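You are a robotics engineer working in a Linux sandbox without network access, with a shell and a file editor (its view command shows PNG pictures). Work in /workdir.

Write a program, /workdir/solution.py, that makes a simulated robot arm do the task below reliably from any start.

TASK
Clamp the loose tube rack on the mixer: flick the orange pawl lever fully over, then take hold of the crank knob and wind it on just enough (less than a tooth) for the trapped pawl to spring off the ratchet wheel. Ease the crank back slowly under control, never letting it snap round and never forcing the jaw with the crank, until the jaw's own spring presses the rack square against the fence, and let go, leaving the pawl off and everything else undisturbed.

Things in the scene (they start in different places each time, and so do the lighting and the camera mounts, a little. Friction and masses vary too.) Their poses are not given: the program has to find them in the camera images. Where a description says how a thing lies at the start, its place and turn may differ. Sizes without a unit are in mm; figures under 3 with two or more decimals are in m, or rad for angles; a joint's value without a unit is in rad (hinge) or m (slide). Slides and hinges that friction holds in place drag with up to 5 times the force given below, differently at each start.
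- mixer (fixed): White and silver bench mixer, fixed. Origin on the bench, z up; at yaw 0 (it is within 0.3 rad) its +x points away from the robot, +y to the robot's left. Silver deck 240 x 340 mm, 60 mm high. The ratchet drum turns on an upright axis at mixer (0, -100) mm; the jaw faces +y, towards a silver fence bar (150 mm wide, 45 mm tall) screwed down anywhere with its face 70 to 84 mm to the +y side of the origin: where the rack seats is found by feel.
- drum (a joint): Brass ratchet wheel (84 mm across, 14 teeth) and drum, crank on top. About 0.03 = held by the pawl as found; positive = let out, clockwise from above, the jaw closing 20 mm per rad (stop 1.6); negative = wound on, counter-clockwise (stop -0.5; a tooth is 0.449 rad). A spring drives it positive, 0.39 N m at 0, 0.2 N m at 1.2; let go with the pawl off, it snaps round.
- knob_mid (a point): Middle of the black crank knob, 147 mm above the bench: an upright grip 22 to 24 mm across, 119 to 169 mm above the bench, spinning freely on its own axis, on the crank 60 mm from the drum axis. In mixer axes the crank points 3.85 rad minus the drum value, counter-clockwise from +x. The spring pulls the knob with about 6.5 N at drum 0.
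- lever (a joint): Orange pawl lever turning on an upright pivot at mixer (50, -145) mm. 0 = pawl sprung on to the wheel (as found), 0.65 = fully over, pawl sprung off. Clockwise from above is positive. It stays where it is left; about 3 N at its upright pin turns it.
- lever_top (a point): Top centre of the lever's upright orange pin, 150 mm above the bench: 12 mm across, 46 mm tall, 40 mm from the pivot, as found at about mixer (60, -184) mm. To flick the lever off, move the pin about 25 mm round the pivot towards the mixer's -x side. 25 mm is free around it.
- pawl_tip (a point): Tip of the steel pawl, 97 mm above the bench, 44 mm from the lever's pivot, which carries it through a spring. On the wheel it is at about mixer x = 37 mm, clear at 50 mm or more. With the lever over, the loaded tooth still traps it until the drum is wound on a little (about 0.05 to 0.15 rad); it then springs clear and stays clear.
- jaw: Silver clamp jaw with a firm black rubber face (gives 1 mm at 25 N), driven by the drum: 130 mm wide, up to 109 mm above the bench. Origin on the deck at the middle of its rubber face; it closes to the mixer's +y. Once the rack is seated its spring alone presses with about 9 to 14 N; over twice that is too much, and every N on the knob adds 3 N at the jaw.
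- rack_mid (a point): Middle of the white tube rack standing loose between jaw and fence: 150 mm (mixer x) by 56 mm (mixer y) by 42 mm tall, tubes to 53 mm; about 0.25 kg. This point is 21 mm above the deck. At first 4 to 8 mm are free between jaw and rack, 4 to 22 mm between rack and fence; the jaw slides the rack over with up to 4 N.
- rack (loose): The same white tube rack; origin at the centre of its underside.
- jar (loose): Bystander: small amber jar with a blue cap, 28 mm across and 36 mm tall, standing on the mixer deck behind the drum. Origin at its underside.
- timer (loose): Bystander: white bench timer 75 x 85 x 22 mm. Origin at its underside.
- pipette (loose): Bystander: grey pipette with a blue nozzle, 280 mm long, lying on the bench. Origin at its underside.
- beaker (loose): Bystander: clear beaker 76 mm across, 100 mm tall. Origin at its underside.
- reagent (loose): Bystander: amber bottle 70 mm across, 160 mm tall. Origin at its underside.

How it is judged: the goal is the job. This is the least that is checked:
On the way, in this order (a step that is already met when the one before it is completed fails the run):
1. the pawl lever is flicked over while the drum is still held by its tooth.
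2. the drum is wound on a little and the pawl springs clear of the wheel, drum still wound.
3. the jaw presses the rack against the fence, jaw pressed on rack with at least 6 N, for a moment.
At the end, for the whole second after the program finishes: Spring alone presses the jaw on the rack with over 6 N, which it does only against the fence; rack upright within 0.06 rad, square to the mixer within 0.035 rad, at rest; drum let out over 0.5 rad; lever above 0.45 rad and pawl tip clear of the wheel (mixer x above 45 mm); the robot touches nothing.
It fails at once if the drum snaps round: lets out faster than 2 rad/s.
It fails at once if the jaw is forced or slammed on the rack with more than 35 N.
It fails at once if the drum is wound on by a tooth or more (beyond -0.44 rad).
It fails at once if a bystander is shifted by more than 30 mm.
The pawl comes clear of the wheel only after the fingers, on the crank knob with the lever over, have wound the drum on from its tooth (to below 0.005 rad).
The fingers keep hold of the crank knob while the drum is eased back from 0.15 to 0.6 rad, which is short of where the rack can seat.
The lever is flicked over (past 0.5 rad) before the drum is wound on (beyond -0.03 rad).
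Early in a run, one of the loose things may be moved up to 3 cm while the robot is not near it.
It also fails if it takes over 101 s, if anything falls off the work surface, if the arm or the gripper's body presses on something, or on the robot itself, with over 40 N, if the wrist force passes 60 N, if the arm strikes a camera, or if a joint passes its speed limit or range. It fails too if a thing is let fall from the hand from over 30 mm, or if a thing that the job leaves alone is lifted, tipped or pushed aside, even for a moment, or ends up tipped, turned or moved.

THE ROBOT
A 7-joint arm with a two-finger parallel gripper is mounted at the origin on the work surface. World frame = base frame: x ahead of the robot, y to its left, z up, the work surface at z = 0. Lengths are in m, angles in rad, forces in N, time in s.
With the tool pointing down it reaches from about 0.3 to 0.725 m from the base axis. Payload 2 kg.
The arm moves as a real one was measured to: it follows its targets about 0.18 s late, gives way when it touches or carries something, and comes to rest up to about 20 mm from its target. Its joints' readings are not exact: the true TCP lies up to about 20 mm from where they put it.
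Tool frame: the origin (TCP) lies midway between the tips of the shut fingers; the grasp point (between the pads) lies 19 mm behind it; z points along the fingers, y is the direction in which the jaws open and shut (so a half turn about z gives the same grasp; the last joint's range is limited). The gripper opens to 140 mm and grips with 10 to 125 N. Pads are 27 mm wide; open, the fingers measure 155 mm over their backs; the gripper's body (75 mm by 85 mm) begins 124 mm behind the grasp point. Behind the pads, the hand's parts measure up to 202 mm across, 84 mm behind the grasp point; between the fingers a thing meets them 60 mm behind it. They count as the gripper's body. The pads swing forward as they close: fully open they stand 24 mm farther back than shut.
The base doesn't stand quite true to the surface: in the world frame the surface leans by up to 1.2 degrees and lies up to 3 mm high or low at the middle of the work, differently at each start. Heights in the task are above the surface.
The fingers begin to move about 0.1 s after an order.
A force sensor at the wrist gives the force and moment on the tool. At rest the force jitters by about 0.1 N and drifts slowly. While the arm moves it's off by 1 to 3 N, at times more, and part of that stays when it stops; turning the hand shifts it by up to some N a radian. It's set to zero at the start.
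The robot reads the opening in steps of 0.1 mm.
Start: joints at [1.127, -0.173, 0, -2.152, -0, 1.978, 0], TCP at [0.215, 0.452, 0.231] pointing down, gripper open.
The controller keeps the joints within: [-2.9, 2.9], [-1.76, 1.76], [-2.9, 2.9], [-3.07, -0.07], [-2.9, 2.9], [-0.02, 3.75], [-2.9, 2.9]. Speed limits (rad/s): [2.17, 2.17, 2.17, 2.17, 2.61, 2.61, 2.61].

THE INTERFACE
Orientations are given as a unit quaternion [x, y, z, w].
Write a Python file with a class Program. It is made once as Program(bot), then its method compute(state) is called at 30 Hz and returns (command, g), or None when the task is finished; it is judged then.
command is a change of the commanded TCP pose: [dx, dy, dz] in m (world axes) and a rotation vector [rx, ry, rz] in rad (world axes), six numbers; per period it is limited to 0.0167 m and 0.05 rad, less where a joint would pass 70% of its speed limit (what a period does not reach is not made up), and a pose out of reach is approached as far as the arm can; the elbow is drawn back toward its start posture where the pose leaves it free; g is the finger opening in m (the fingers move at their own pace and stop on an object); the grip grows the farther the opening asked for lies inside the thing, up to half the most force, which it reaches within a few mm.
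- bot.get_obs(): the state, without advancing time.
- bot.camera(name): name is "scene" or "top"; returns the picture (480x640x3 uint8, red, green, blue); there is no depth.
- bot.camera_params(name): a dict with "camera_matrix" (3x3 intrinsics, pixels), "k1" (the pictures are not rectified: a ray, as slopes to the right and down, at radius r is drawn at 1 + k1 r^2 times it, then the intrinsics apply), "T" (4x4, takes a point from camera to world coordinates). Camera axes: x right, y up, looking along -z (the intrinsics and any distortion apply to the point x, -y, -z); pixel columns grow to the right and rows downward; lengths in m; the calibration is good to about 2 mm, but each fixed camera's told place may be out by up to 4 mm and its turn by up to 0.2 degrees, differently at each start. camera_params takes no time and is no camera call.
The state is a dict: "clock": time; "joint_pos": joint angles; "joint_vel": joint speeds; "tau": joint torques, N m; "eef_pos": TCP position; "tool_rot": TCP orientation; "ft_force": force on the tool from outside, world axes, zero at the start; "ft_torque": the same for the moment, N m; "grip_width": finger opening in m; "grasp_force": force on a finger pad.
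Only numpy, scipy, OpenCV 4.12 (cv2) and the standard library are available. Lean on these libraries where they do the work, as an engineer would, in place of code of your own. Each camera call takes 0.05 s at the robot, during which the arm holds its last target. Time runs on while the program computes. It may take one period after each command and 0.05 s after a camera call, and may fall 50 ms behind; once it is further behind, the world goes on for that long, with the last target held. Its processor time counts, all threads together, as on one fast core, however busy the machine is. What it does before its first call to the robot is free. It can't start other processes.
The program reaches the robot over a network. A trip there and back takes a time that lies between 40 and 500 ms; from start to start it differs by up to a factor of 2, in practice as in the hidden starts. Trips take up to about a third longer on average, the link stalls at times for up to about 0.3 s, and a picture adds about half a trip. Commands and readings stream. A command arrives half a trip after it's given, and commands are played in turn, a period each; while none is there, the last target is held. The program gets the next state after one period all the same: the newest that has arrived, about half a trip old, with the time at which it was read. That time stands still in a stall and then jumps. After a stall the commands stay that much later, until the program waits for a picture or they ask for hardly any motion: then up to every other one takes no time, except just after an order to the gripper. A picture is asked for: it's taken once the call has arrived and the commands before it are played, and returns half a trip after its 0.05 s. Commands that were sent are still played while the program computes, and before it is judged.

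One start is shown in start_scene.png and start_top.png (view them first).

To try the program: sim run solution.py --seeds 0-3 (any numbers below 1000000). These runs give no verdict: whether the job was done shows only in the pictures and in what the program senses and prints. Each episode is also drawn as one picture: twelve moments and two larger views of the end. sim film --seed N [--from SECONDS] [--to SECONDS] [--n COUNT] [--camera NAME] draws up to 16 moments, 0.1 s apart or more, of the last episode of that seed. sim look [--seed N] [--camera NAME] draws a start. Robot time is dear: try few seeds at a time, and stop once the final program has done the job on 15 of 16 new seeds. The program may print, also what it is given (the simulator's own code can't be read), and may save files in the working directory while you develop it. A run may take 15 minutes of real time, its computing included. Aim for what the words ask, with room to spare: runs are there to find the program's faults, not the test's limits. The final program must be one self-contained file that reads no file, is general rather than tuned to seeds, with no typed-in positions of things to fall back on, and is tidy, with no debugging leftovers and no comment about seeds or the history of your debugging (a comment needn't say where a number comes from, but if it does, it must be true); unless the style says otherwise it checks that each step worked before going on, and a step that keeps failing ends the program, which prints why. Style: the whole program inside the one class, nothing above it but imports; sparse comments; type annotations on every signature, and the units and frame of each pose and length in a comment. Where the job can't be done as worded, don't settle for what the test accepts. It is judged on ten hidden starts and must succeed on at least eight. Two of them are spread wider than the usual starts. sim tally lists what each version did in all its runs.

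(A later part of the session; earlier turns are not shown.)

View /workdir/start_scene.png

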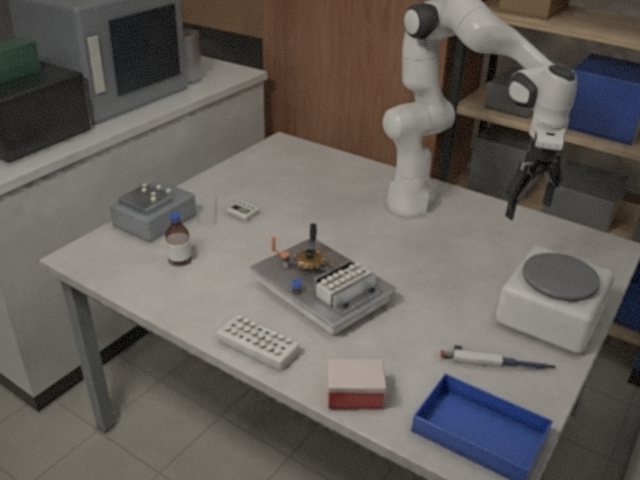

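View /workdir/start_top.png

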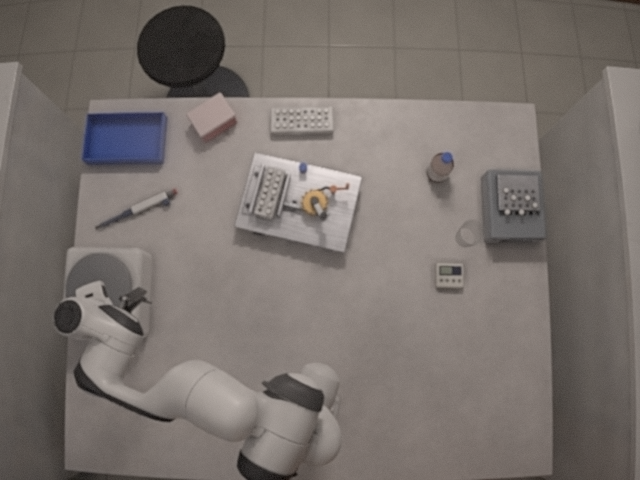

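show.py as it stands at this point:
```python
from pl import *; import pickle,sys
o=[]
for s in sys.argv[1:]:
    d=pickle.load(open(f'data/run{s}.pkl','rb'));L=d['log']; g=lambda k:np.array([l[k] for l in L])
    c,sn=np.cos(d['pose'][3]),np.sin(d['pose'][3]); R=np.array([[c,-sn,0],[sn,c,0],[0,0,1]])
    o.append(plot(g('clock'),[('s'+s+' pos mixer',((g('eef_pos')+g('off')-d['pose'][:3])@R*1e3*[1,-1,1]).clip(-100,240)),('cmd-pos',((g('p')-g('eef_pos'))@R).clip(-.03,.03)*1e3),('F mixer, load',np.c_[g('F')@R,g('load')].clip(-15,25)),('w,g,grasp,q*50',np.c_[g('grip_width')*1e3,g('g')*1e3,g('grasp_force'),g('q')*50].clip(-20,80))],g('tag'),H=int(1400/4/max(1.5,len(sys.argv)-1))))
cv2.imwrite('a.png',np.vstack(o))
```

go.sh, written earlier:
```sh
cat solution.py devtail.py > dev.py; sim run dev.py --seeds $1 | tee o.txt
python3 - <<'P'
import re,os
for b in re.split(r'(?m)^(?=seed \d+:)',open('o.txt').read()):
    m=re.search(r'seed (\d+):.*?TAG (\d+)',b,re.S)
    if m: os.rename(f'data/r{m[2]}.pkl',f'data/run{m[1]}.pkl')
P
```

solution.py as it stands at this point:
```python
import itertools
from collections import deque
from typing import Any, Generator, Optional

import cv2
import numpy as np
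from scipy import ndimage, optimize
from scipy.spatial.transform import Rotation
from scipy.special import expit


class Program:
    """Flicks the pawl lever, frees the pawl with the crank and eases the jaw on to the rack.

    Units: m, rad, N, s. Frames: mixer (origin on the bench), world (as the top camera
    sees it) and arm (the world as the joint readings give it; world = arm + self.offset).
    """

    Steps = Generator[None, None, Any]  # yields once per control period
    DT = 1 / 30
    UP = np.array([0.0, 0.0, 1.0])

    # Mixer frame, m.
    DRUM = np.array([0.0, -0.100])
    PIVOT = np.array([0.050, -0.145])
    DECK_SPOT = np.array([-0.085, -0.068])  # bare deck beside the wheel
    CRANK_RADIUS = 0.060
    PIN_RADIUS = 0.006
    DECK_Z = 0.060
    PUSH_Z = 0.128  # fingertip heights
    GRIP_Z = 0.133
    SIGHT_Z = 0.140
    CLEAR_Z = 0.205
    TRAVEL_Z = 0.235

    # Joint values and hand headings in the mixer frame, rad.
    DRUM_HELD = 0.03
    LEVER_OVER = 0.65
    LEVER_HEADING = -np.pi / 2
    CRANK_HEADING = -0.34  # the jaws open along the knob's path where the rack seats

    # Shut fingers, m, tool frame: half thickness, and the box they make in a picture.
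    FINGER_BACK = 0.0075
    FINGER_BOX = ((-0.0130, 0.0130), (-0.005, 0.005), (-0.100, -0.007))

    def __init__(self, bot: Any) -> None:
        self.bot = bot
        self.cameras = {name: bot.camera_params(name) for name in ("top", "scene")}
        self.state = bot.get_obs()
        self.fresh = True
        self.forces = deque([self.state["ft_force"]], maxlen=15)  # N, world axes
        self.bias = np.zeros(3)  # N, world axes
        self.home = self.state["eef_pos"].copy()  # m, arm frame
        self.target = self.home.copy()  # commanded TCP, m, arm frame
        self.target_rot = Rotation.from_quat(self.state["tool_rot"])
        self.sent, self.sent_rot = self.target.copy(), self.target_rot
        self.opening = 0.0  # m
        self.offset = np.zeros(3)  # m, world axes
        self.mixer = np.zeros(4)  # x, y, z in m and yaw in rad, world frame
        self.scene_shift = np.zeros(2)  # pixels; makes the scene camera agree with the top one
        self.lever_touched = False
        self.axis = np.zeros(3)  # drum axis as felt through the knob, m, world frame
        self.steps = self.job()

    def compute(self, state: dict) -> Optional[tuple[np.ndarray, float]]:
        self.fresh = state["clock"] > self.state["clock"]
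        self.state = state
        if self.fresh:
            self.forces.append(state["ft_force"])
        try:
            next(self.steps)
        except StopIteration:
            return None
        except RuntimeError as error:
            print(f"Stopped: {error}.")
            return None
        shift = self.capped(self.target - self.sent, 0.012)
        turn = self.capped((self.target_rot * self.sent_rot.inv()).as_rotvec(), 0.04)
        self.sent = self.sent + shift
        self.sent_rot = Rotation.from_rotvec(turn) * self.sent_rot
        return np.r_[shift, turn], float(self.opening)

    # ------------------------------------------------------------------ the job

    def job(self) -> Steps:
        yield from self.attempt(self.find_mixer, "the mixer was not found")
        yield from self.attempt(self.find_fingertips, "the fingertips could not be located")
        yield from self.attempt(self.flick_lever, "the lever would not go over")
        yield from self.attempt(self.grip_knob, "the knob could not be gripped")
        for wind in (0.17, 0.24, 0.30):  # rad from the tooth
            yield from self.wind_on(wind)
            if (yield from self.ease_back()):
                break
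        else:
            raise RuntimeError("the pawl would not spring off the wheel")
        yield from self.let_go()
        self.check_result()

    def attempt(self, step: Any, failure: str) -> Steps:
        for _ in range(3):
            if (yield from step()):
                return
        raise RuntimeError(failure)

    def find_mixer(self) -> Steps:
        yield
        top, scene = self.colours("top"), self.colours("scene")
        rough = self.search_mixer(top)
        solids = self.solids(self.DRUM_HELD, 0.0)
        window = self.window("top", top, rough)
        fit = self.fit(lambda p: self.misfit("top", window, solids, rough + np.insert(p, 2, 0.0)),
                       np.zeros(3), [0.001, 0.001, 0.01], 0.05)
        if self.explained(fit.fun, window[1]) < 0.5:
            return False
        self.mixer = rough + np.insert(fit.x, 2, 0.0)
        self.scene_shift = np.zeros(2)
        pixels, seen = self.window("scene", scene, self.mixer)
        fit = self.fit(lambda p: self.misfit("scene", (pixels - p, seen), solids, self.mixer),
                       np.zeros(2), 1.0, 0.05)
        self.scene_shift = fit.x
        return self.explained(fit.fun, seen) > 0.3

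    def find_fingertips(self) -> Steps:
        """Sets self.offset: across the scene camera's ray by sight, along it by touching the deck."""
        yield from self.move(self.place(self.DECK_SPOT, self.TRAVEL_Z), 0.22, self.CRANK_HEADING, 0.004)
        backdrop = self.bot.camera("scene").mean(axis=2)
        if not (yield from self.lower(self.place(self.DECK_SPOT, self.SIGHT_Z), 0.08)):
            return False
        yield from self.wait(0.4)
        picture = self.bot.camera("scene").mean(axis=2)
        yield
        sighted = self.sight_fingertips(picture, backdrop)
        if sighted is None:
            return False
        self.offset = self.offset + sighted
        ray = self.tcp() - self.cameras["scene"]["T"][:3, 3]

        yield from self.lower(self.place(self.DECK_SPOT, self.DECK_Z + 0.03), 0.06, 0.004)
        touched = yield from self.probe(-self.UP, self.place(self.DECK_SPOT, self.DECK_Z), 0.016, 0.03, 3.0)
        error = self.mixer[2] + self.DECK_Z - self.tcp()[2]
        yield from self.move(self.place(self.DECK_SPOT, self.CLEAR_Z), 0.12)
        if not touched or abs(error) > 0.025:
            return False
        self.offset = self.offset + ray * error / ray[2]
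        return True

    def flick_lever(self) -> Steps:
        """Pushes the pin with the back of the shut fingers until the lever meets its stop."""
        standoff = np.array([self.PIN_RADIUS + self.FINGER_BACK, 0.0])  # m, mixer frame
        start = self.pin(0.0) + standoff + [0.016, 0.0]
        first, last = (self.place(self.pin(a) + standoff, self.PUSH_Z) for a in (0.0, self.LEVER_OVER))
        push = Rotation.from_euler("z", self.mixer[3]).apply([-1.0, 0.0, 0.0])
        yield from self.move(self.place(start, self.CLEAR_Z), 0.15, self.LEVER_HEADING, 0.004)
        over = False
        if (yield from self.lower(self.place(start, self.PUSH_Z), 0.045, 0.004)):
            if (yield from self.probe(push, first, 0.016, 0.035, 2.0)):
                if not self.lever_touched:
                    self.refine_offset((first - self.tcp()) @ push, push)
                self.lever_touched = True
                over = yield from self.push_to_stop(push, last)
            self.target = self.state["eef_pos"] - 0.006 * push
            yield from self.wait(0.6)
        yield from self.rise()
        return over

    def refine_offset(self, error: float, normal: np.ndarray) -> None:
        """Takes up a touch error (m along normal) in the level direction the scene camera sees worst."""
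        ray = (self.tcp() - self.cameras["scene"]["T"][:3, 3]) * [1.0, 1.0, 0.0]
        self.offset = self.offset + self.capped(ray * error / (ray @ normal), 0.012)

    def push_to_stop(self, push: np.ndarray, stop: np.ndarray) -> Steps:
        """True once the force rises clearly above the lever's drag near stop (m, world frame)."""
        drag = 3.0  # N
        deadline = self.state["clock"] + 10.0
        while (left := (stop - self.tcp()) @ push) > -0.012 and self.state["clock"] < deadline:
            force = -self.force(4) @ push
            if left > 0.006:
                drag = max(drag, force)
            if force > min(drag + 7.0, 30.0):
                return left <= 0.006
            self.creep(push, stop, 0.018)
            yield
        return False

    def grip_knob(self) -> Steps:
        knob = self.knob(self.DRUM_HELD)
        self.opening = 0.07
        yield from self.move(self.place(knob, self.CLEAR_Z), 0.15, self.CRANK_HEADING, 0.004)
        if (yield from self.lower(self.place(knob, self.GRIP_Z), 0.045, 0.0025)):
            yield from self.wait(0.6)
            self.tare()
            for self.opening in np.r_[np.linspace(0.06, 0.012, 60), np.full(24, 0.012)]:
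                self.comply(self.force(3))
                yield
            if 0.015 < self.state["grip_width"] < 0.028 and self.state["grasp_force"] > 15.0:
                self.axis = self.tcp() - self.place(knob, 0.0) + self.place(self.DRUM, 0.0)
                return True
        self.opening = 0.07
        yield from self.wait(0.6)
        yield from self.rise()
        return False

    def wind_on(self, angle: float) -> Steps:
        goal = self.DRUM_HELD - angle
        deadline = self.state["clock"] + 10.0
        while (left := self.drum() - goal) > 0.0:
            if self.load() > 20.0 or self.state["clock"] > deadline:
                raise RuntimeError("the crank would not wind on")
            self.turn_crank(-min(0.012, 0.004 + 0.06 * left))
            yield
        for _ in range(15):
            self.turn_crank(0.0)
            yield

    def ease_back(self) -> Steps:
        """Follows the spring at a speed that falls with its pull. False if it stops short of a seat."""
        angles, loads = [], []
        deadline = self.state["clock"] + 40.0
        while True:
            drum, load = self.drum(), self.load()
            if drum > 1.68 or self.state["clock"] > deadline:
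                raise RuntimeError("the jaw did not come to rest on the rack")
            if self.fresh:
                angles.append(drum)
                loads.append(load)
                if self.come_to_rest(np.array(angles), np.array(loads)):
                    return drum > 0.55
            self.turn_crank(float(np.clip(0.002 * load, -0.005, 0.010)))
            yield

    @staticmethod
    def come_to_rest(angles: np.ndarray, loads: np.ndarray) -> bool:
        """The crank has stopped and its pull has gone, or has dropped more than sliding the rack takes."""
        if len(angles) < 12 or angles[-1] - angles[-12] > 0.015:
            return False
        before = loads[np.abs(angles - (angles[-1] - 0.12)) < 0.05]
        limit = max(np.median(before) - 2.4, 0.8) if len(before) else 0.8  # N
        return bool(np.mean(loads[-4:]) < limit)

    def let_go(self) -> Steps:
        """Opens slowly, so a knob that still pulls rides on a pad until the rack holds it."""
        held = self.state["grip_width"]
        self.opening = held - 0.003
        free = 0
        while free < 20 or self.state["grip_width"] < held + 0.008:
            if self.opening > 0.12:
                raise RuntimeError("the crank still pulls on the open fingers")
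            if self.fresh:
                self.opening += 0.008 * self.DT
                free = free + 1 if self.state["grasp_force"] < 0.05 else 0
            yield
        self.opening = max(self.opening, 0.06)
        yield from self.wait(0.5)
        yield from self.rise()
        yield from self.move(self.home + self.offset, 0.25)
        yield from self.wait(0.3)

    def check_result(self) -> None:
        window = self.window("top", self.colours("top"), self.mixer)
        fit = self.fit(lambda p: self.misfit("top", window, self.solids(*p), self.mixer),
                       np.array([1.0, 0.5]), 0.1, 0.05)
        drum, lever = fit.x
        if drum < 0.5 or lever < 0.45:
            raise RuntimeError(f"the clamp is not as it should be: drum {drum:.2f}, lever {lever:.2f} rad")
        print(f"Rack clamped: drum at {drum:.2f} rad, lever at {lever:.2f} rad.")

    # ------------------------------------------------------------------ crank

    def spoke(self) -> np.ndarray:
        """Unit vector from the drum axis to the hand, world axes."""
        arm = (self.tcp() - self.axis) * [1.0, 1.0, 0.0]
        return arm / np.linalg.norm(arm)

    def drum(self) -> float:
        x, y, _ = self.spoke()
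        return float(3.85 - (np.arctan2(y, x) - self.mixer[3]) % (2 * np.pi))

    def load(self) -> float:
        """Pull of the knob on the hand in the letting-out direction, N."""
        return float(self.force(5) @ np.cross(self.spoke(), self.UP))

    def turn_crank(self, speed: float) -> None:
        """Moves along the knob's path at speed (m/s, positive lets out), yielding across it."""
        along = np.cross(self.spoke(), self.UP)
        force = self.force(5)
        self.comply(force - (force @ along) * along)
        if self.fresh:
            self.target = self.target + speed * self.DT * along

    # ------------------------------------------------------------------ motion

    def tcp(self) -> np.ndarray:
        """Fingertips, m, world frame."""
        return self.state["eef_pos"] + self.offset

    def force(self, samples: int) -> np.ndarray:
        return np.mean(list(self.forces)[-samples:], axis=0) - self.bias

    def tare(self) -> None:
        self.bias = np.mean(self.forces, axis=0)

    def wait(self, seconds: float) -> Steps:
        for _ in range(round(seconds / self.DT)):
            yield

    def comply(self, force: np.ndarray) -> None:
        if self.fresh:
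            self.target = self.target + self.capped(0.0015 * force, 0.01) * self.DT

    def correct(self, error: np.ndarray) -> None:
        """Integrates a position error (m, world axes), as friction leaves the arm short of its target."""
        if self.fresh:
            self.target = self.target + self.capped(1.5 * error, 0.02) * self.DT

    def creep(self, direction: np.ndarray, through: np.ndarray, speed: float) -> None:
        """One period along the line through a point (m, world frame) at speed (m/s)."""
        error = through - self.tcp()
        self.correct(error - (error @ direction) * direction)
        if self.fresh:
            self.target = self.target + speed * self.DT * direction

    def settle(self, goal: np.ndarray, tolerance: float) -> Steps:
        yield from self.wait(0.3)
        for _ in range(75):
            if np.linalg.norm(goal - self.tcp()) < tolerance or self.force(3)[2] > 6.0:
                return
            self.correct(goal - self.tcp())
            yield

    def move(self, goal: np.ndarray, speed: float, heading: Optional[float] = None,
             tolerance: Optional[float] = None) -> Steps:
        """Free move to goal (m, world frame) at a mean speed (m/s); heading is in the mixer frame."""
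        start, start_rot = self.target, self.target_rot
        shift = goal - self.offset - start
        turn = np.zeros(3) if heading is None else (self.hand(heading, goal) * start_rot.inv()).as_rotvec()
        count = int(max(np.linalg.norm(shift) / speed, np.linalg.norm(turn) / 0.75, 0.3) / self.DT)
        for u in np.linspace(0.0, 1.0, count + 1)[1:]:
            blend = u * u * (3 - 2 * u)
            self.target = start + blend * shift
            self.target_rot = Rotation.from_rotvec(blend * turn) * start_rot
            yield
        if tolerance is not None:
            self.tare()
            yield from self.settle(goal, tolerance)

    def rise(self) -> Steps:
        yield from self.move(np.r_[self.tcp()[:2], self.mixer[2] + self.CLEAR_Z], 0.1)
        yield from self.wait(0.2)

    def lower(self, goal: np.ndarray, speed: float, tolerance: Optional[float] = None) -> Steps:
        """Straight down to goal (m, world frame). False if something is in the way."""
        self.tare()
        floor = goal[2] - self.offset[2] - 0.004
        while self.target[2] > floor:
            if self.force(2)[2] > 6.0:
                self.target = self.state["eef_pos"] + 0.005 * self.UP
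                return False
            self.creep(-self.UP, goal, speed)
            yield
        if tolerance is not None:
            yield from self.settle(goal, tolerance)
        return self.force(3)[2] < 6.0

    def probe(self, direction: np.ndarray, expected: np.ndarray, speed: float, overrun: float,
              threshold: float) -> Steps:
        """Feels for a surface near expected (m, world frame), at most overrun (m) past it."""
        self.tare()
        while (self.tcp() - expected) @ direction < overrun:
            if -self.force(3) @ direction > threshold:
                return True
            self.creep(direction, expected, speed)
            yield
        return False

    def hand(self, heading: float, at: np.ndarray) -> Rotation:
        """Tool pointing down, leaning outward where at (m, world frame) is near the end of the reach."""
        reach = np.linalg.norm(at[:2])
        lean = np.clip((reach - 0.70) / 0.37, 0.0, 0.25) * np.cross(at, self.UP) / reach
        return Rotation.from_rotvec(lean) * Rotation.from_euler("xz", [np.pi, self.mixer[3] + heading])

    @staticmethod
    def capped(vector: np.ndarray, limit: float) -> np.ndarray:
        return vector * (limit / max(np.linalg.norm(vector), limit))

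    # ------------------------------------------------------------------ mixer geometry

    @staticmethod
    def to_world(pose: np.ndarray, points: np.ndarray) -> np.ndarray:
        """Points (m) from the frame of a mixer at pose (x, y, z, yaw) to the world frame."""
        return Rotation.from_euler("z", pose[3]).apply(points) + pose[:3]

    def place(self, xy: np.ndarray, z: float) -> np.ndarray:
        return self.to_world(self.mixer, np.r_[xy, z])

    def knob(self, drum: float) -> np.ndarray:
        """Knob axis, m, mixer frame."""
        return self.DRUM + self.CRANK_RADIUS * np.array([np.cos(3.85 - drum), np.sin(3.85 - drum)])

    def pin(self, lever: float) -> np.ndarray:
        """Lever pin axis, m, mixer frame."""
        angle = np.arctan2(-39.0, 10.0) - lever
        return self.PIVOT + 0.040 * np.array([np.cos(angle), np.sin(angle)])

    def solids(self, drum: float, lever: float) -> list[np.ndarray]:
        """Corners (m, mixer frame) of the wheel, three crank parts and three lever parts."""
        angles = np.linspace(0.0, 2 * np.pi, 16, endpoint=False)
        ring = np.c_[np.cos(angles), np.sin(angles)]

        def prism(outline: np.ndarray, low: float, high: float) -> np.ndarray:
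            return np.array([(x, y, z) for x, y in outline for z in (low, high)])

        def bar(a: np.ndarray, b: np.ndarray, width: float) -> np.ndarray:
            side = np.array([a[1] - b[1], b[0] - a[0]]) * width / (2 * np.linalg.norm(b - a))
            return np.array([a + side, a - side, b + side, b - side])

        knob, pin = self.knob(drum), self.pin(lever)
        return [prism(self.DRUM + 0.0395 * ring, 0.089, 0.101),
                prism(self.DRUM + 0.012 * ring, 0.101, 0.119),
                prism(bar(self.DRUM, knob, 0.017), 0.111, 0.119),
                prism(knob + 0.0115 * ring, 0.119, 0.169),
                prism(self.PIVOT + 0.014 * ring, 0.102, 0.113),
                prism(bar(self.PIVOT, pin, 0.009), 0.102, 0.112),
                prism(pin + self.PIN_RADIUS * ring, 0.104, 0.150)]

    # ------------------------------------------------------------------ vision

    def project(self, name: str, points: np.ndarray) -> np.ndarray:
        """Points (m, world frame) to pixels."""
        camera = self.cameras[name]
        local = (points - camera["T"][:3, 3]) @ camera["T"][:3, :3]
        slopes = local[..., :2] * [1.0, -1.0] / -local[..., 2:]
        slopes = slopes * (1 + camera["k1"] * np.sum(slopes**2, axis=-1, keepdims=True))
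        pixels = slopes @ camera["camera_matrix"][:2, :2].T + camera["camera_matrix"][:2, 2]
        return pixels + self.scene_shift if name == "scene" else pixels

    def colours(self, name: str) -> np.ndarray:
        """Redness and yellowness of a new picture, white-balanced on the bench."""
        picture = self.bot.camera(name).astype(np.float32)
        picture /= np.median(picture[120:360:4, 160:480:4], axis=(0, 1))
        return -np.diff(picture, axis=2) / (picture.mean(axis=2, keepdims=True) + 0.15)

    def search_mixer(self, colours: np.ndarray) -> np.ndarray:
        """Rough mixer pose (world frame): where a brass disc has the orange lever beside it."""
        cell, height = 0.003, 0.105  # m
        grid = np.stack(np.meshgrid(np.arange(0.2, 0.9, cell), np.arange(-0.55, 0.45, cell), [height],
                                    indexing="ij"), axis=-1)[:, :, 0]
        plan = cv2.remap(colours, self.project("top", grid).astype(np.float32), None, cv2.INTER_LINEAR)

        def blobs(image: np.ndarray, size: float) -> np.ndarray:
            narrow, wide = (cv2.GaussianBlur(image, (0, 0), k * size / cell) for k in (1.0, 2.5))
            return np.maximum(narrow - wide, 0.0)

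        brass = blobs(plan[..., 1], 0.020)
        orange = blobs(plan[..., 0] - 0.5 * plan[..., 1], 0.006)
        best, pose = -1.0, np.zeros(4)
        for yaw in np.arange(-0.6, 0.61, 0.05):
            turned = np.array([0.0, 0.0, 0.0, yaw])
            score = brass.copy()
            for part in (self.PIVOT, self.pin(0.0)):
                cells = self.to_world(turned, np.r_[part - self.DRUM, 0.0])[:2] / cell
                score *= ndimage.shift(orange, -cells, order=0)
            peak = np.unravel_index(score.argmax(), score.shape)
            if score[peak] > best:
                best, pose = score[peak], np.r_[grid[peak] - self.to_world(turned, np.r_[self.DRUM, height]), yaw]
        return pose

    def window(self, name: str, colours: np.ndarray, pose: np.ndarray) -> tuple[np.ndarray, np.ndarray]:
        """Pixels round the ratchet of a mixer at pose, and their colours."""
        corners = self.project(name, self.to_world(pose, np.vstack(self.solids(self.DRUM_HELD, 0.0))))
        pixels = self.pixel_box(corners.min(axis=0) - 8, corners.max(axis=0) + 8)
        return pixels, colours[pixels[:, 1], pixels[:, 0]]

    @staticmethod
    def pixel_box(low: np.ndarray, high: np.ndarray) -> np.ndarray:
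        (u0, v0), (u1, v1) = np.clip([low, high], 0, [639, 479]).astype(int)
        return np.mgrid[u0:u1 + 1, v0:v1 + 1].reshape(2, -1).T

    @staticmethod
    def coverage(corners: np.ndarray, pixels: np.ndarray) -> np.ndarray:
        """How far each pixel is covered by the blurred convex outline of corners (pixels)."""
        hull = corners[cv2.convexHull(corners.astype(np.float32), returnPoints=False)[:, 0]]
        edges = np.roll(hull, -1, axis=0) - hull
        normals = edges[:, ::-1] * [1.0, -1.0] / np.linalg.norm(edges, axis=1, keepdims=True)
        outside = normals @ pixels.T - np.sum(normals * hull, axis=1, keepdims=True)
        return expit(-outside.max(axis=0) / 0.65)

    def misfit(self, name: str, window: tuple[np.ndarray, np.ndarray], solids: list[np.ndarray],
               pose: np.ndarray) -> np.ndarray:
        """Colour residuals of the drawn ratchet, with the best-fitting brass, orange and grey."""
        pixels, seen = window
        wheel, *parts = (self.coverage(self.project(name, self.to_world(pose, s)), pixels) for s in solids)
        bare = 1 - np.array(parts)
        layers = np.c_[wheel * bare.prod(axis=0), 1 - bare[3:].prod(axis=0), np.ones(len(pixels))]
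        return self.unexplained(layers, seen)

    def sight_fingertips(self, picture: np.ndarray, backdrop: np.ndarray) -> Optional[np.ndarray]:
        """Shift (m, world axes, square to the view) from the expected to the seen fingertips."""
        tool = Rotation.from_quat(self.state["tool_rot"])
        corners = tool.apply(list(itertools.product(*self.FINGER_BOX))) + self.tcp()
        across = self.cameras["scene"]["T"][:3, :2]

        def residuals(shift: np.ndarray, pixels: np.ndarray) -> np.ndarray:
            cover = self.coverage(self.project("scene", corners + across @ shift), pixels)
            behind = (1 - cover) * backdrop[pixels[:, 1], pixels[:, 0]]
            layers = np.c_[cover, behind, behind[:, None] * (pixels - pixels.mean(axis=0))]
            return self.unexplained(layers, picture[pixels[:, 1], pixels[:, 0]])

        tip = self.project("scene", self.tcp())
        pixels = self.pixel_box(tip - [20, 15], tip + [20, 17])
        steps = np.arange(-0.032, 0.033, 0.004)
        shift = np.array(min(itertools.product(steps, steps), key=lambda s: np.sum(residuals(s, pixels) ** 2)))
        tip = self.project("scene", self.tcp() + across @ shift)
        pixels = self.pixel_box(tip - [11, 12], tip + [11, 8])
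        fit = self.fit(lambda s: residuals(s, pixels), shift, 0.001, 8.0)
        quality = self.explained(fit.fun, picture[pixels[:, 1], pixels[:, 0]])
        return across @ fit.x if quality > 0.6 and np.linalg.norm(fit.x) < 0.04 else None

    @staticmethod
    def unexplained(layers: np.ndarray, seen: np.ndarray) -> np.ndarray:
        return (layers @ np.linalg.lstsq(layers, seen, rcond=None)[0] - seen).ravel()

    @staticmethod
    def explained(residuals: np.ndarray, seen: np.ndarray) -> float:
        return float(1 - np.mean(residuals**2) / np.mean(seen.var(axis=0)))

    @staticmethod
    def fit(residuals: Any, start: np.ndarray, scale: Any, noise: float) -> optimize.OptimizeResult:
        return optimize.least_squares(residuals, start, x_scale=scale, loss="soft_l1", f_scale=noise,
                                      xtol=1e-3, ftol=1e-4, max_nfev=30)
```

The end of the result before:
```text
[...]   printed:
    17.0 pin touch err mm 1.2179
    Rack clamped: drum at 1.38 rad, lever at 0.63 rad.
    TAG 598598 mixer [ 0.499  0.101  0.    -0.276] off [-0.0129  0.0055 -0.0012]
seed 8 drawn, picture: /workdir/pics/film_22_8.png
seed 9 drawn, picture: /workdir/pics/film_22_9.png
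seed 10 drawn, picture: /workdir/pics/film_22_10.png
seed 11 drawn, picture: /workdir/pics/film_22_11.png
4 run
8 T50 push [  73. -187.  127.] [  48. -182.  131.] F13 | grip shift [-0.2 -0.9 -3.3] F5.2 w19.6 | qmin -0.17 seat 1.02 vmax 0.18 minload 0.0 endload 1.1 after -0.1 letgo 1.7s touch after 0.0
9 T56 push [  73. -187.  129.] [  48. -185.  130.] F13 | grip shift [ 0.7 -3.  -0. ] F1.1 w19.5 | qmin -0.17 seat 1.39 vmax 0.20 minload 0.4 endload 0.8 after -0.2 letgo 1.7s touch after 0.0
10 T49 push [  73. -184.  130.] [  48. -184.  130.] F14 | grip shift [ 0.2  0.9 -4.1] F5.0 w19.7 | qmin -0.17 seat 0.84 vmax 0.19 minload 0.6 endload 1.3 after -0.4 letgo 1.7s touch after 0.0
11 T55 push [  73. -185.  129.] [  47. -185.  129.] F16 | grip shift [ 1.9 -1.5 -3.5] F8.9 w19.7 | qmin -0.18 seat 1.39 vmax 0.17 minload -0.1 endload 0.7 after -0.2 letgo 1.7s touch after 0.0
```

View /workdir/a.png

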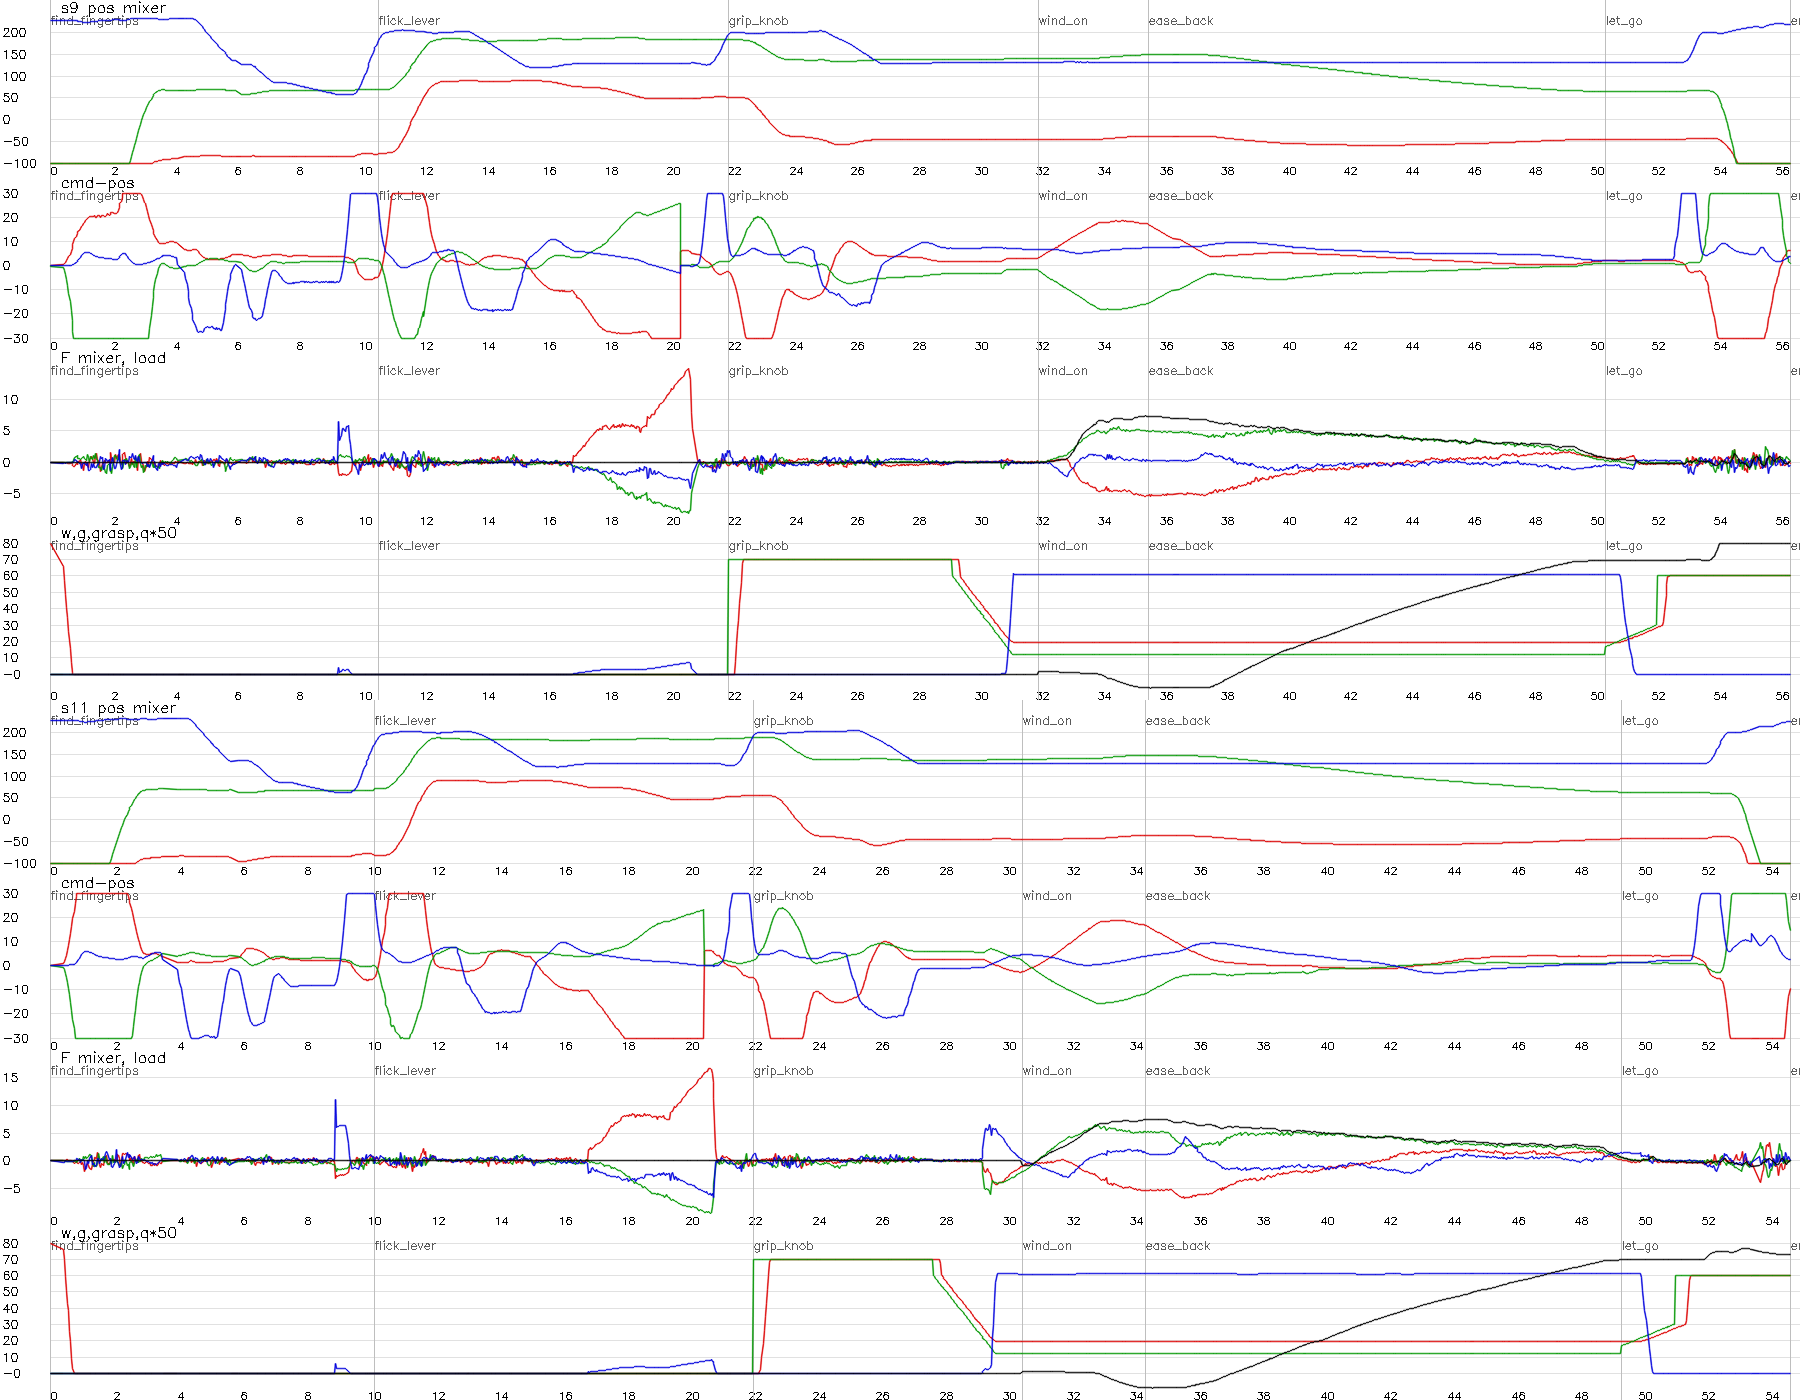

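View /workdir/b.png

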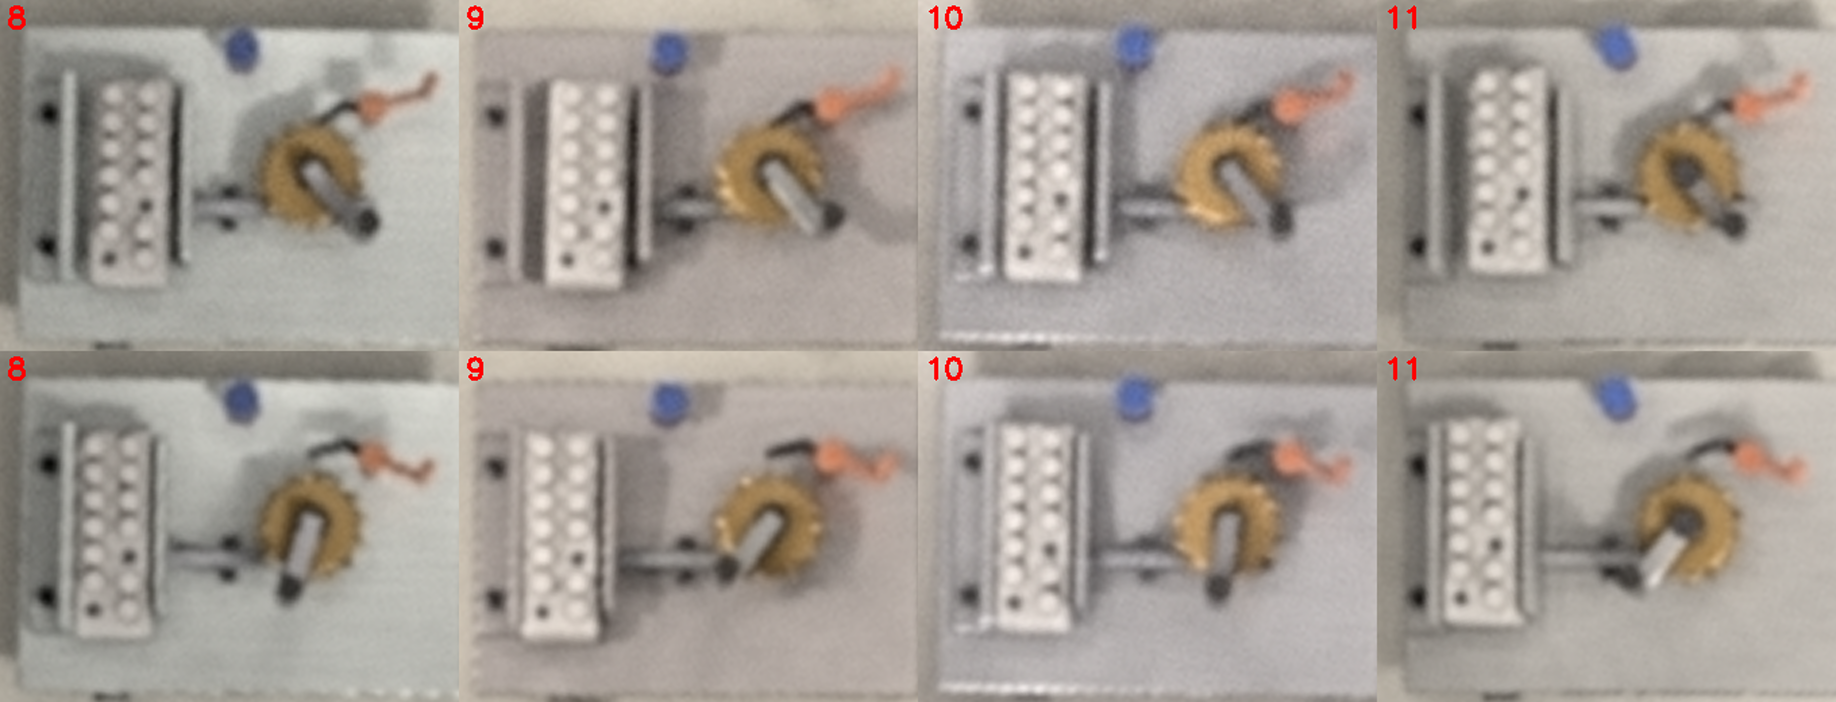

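```bash
cd /workdir; python3 - <<'E'
s=open('solution.py').read()
def rep(a,b):
    global s
    assert s.count(a)==1,a
    s=s.replace(a,b)
rep("(-0.100, -0.007)","(-0.100, -0.008)")
rep("            self.creep(push, stop, 0.018)\n","            self.guide(push, 0.018)\n")
rep('''        """Moves along the knob's path at speed (m/s, positive lets out), yielding across it."""
        along = np.cross(self.spoke(), self.UP)
        force = self.force(5)
        self.comply(force - (force @ along) * along)
        if self.fresh:
            self.target = self.target + speed * self.DT * along
''','''        """One period along the knob's path at speed (m/s, positive lets out)."""
        self.guide(np.cross(self.spoke(), self.UP), speed)
''')
rep('''    def correct(self''','''    def guide(self, direction: np.ndarray, speed: float) -> None:
        """One period along direction (world axes) at speed (m/s), yielding to forces across it."""
        force = self.force(5)
        self.comply(force - (force @ direction) * direction)
        if self.fresh:
            self.target = self.target + speed * self.DT * direction

    def correct(self''')
rep('''            for self.opening in np.r_[np.linspace(0.06, 0.012, 60), np.full(24, 0.012)]:
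''','''            for _ in range(90):
                self.opening = max(self.opening - 0.026 * self.DT, 0.012)
''')
rep('''                if self.come_to_rest(np.array(angles), np.array(loads)):''','''                if load < -1.5 or self.come_to_rest(np.array(angles), np.array(loads)):''')
rep("np.clip(0.002 * load, -0.005, 0.010)","np.clip(0.002 * load, 0.003, 0.010)")
open('solution.py','w').write(s)
E
cp solution.py keep.py
sed -i 's/(0.17, 0.24, 0.30)/(-0.005, 0.24, 0.30)/; s/(reach - 0.70)/(reach - 0.64)/; s/if load < -1.5 or/if drum > 0.8 or load < -1.5 or/' solution.py
bash go.sh 9; cp keep.py solution.py; python3 summ.py 9; python3 show.py 9
```

View /workdir/a.png

```text
seed 9: ran (61.88 s, 0.08 s of it while the program computed)
  peaks (forces smoothed over 0.04 s; joint_speed as a share of its limit): {'wrist_N': 15.04, 'joint_speed': 0.41}
  printed:
    16.9 pin touch err mm 9.4827
    Rack clamped: drum at 1.37 rad, lever at 0.58 rad.
    TAG 974418 mixer [ 0.581 -0.032  0.     0.172] off [-0.0047  0.0048 -0.006 ]
seed 9 drawn, picture: /workdir/pics/film_23_9.png
1 run
9 T59 push [  73. -192.  126.] [  47. -195.  127.] F13 | grip shift [-1.7 -7.1  0.1] F2.8 w19.5 | qmin -0.24 seat 0.80 vmax 0.20 minload -0.3 endload 3.8 after 0.0 letgo 9.9s touch after 0.0
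```

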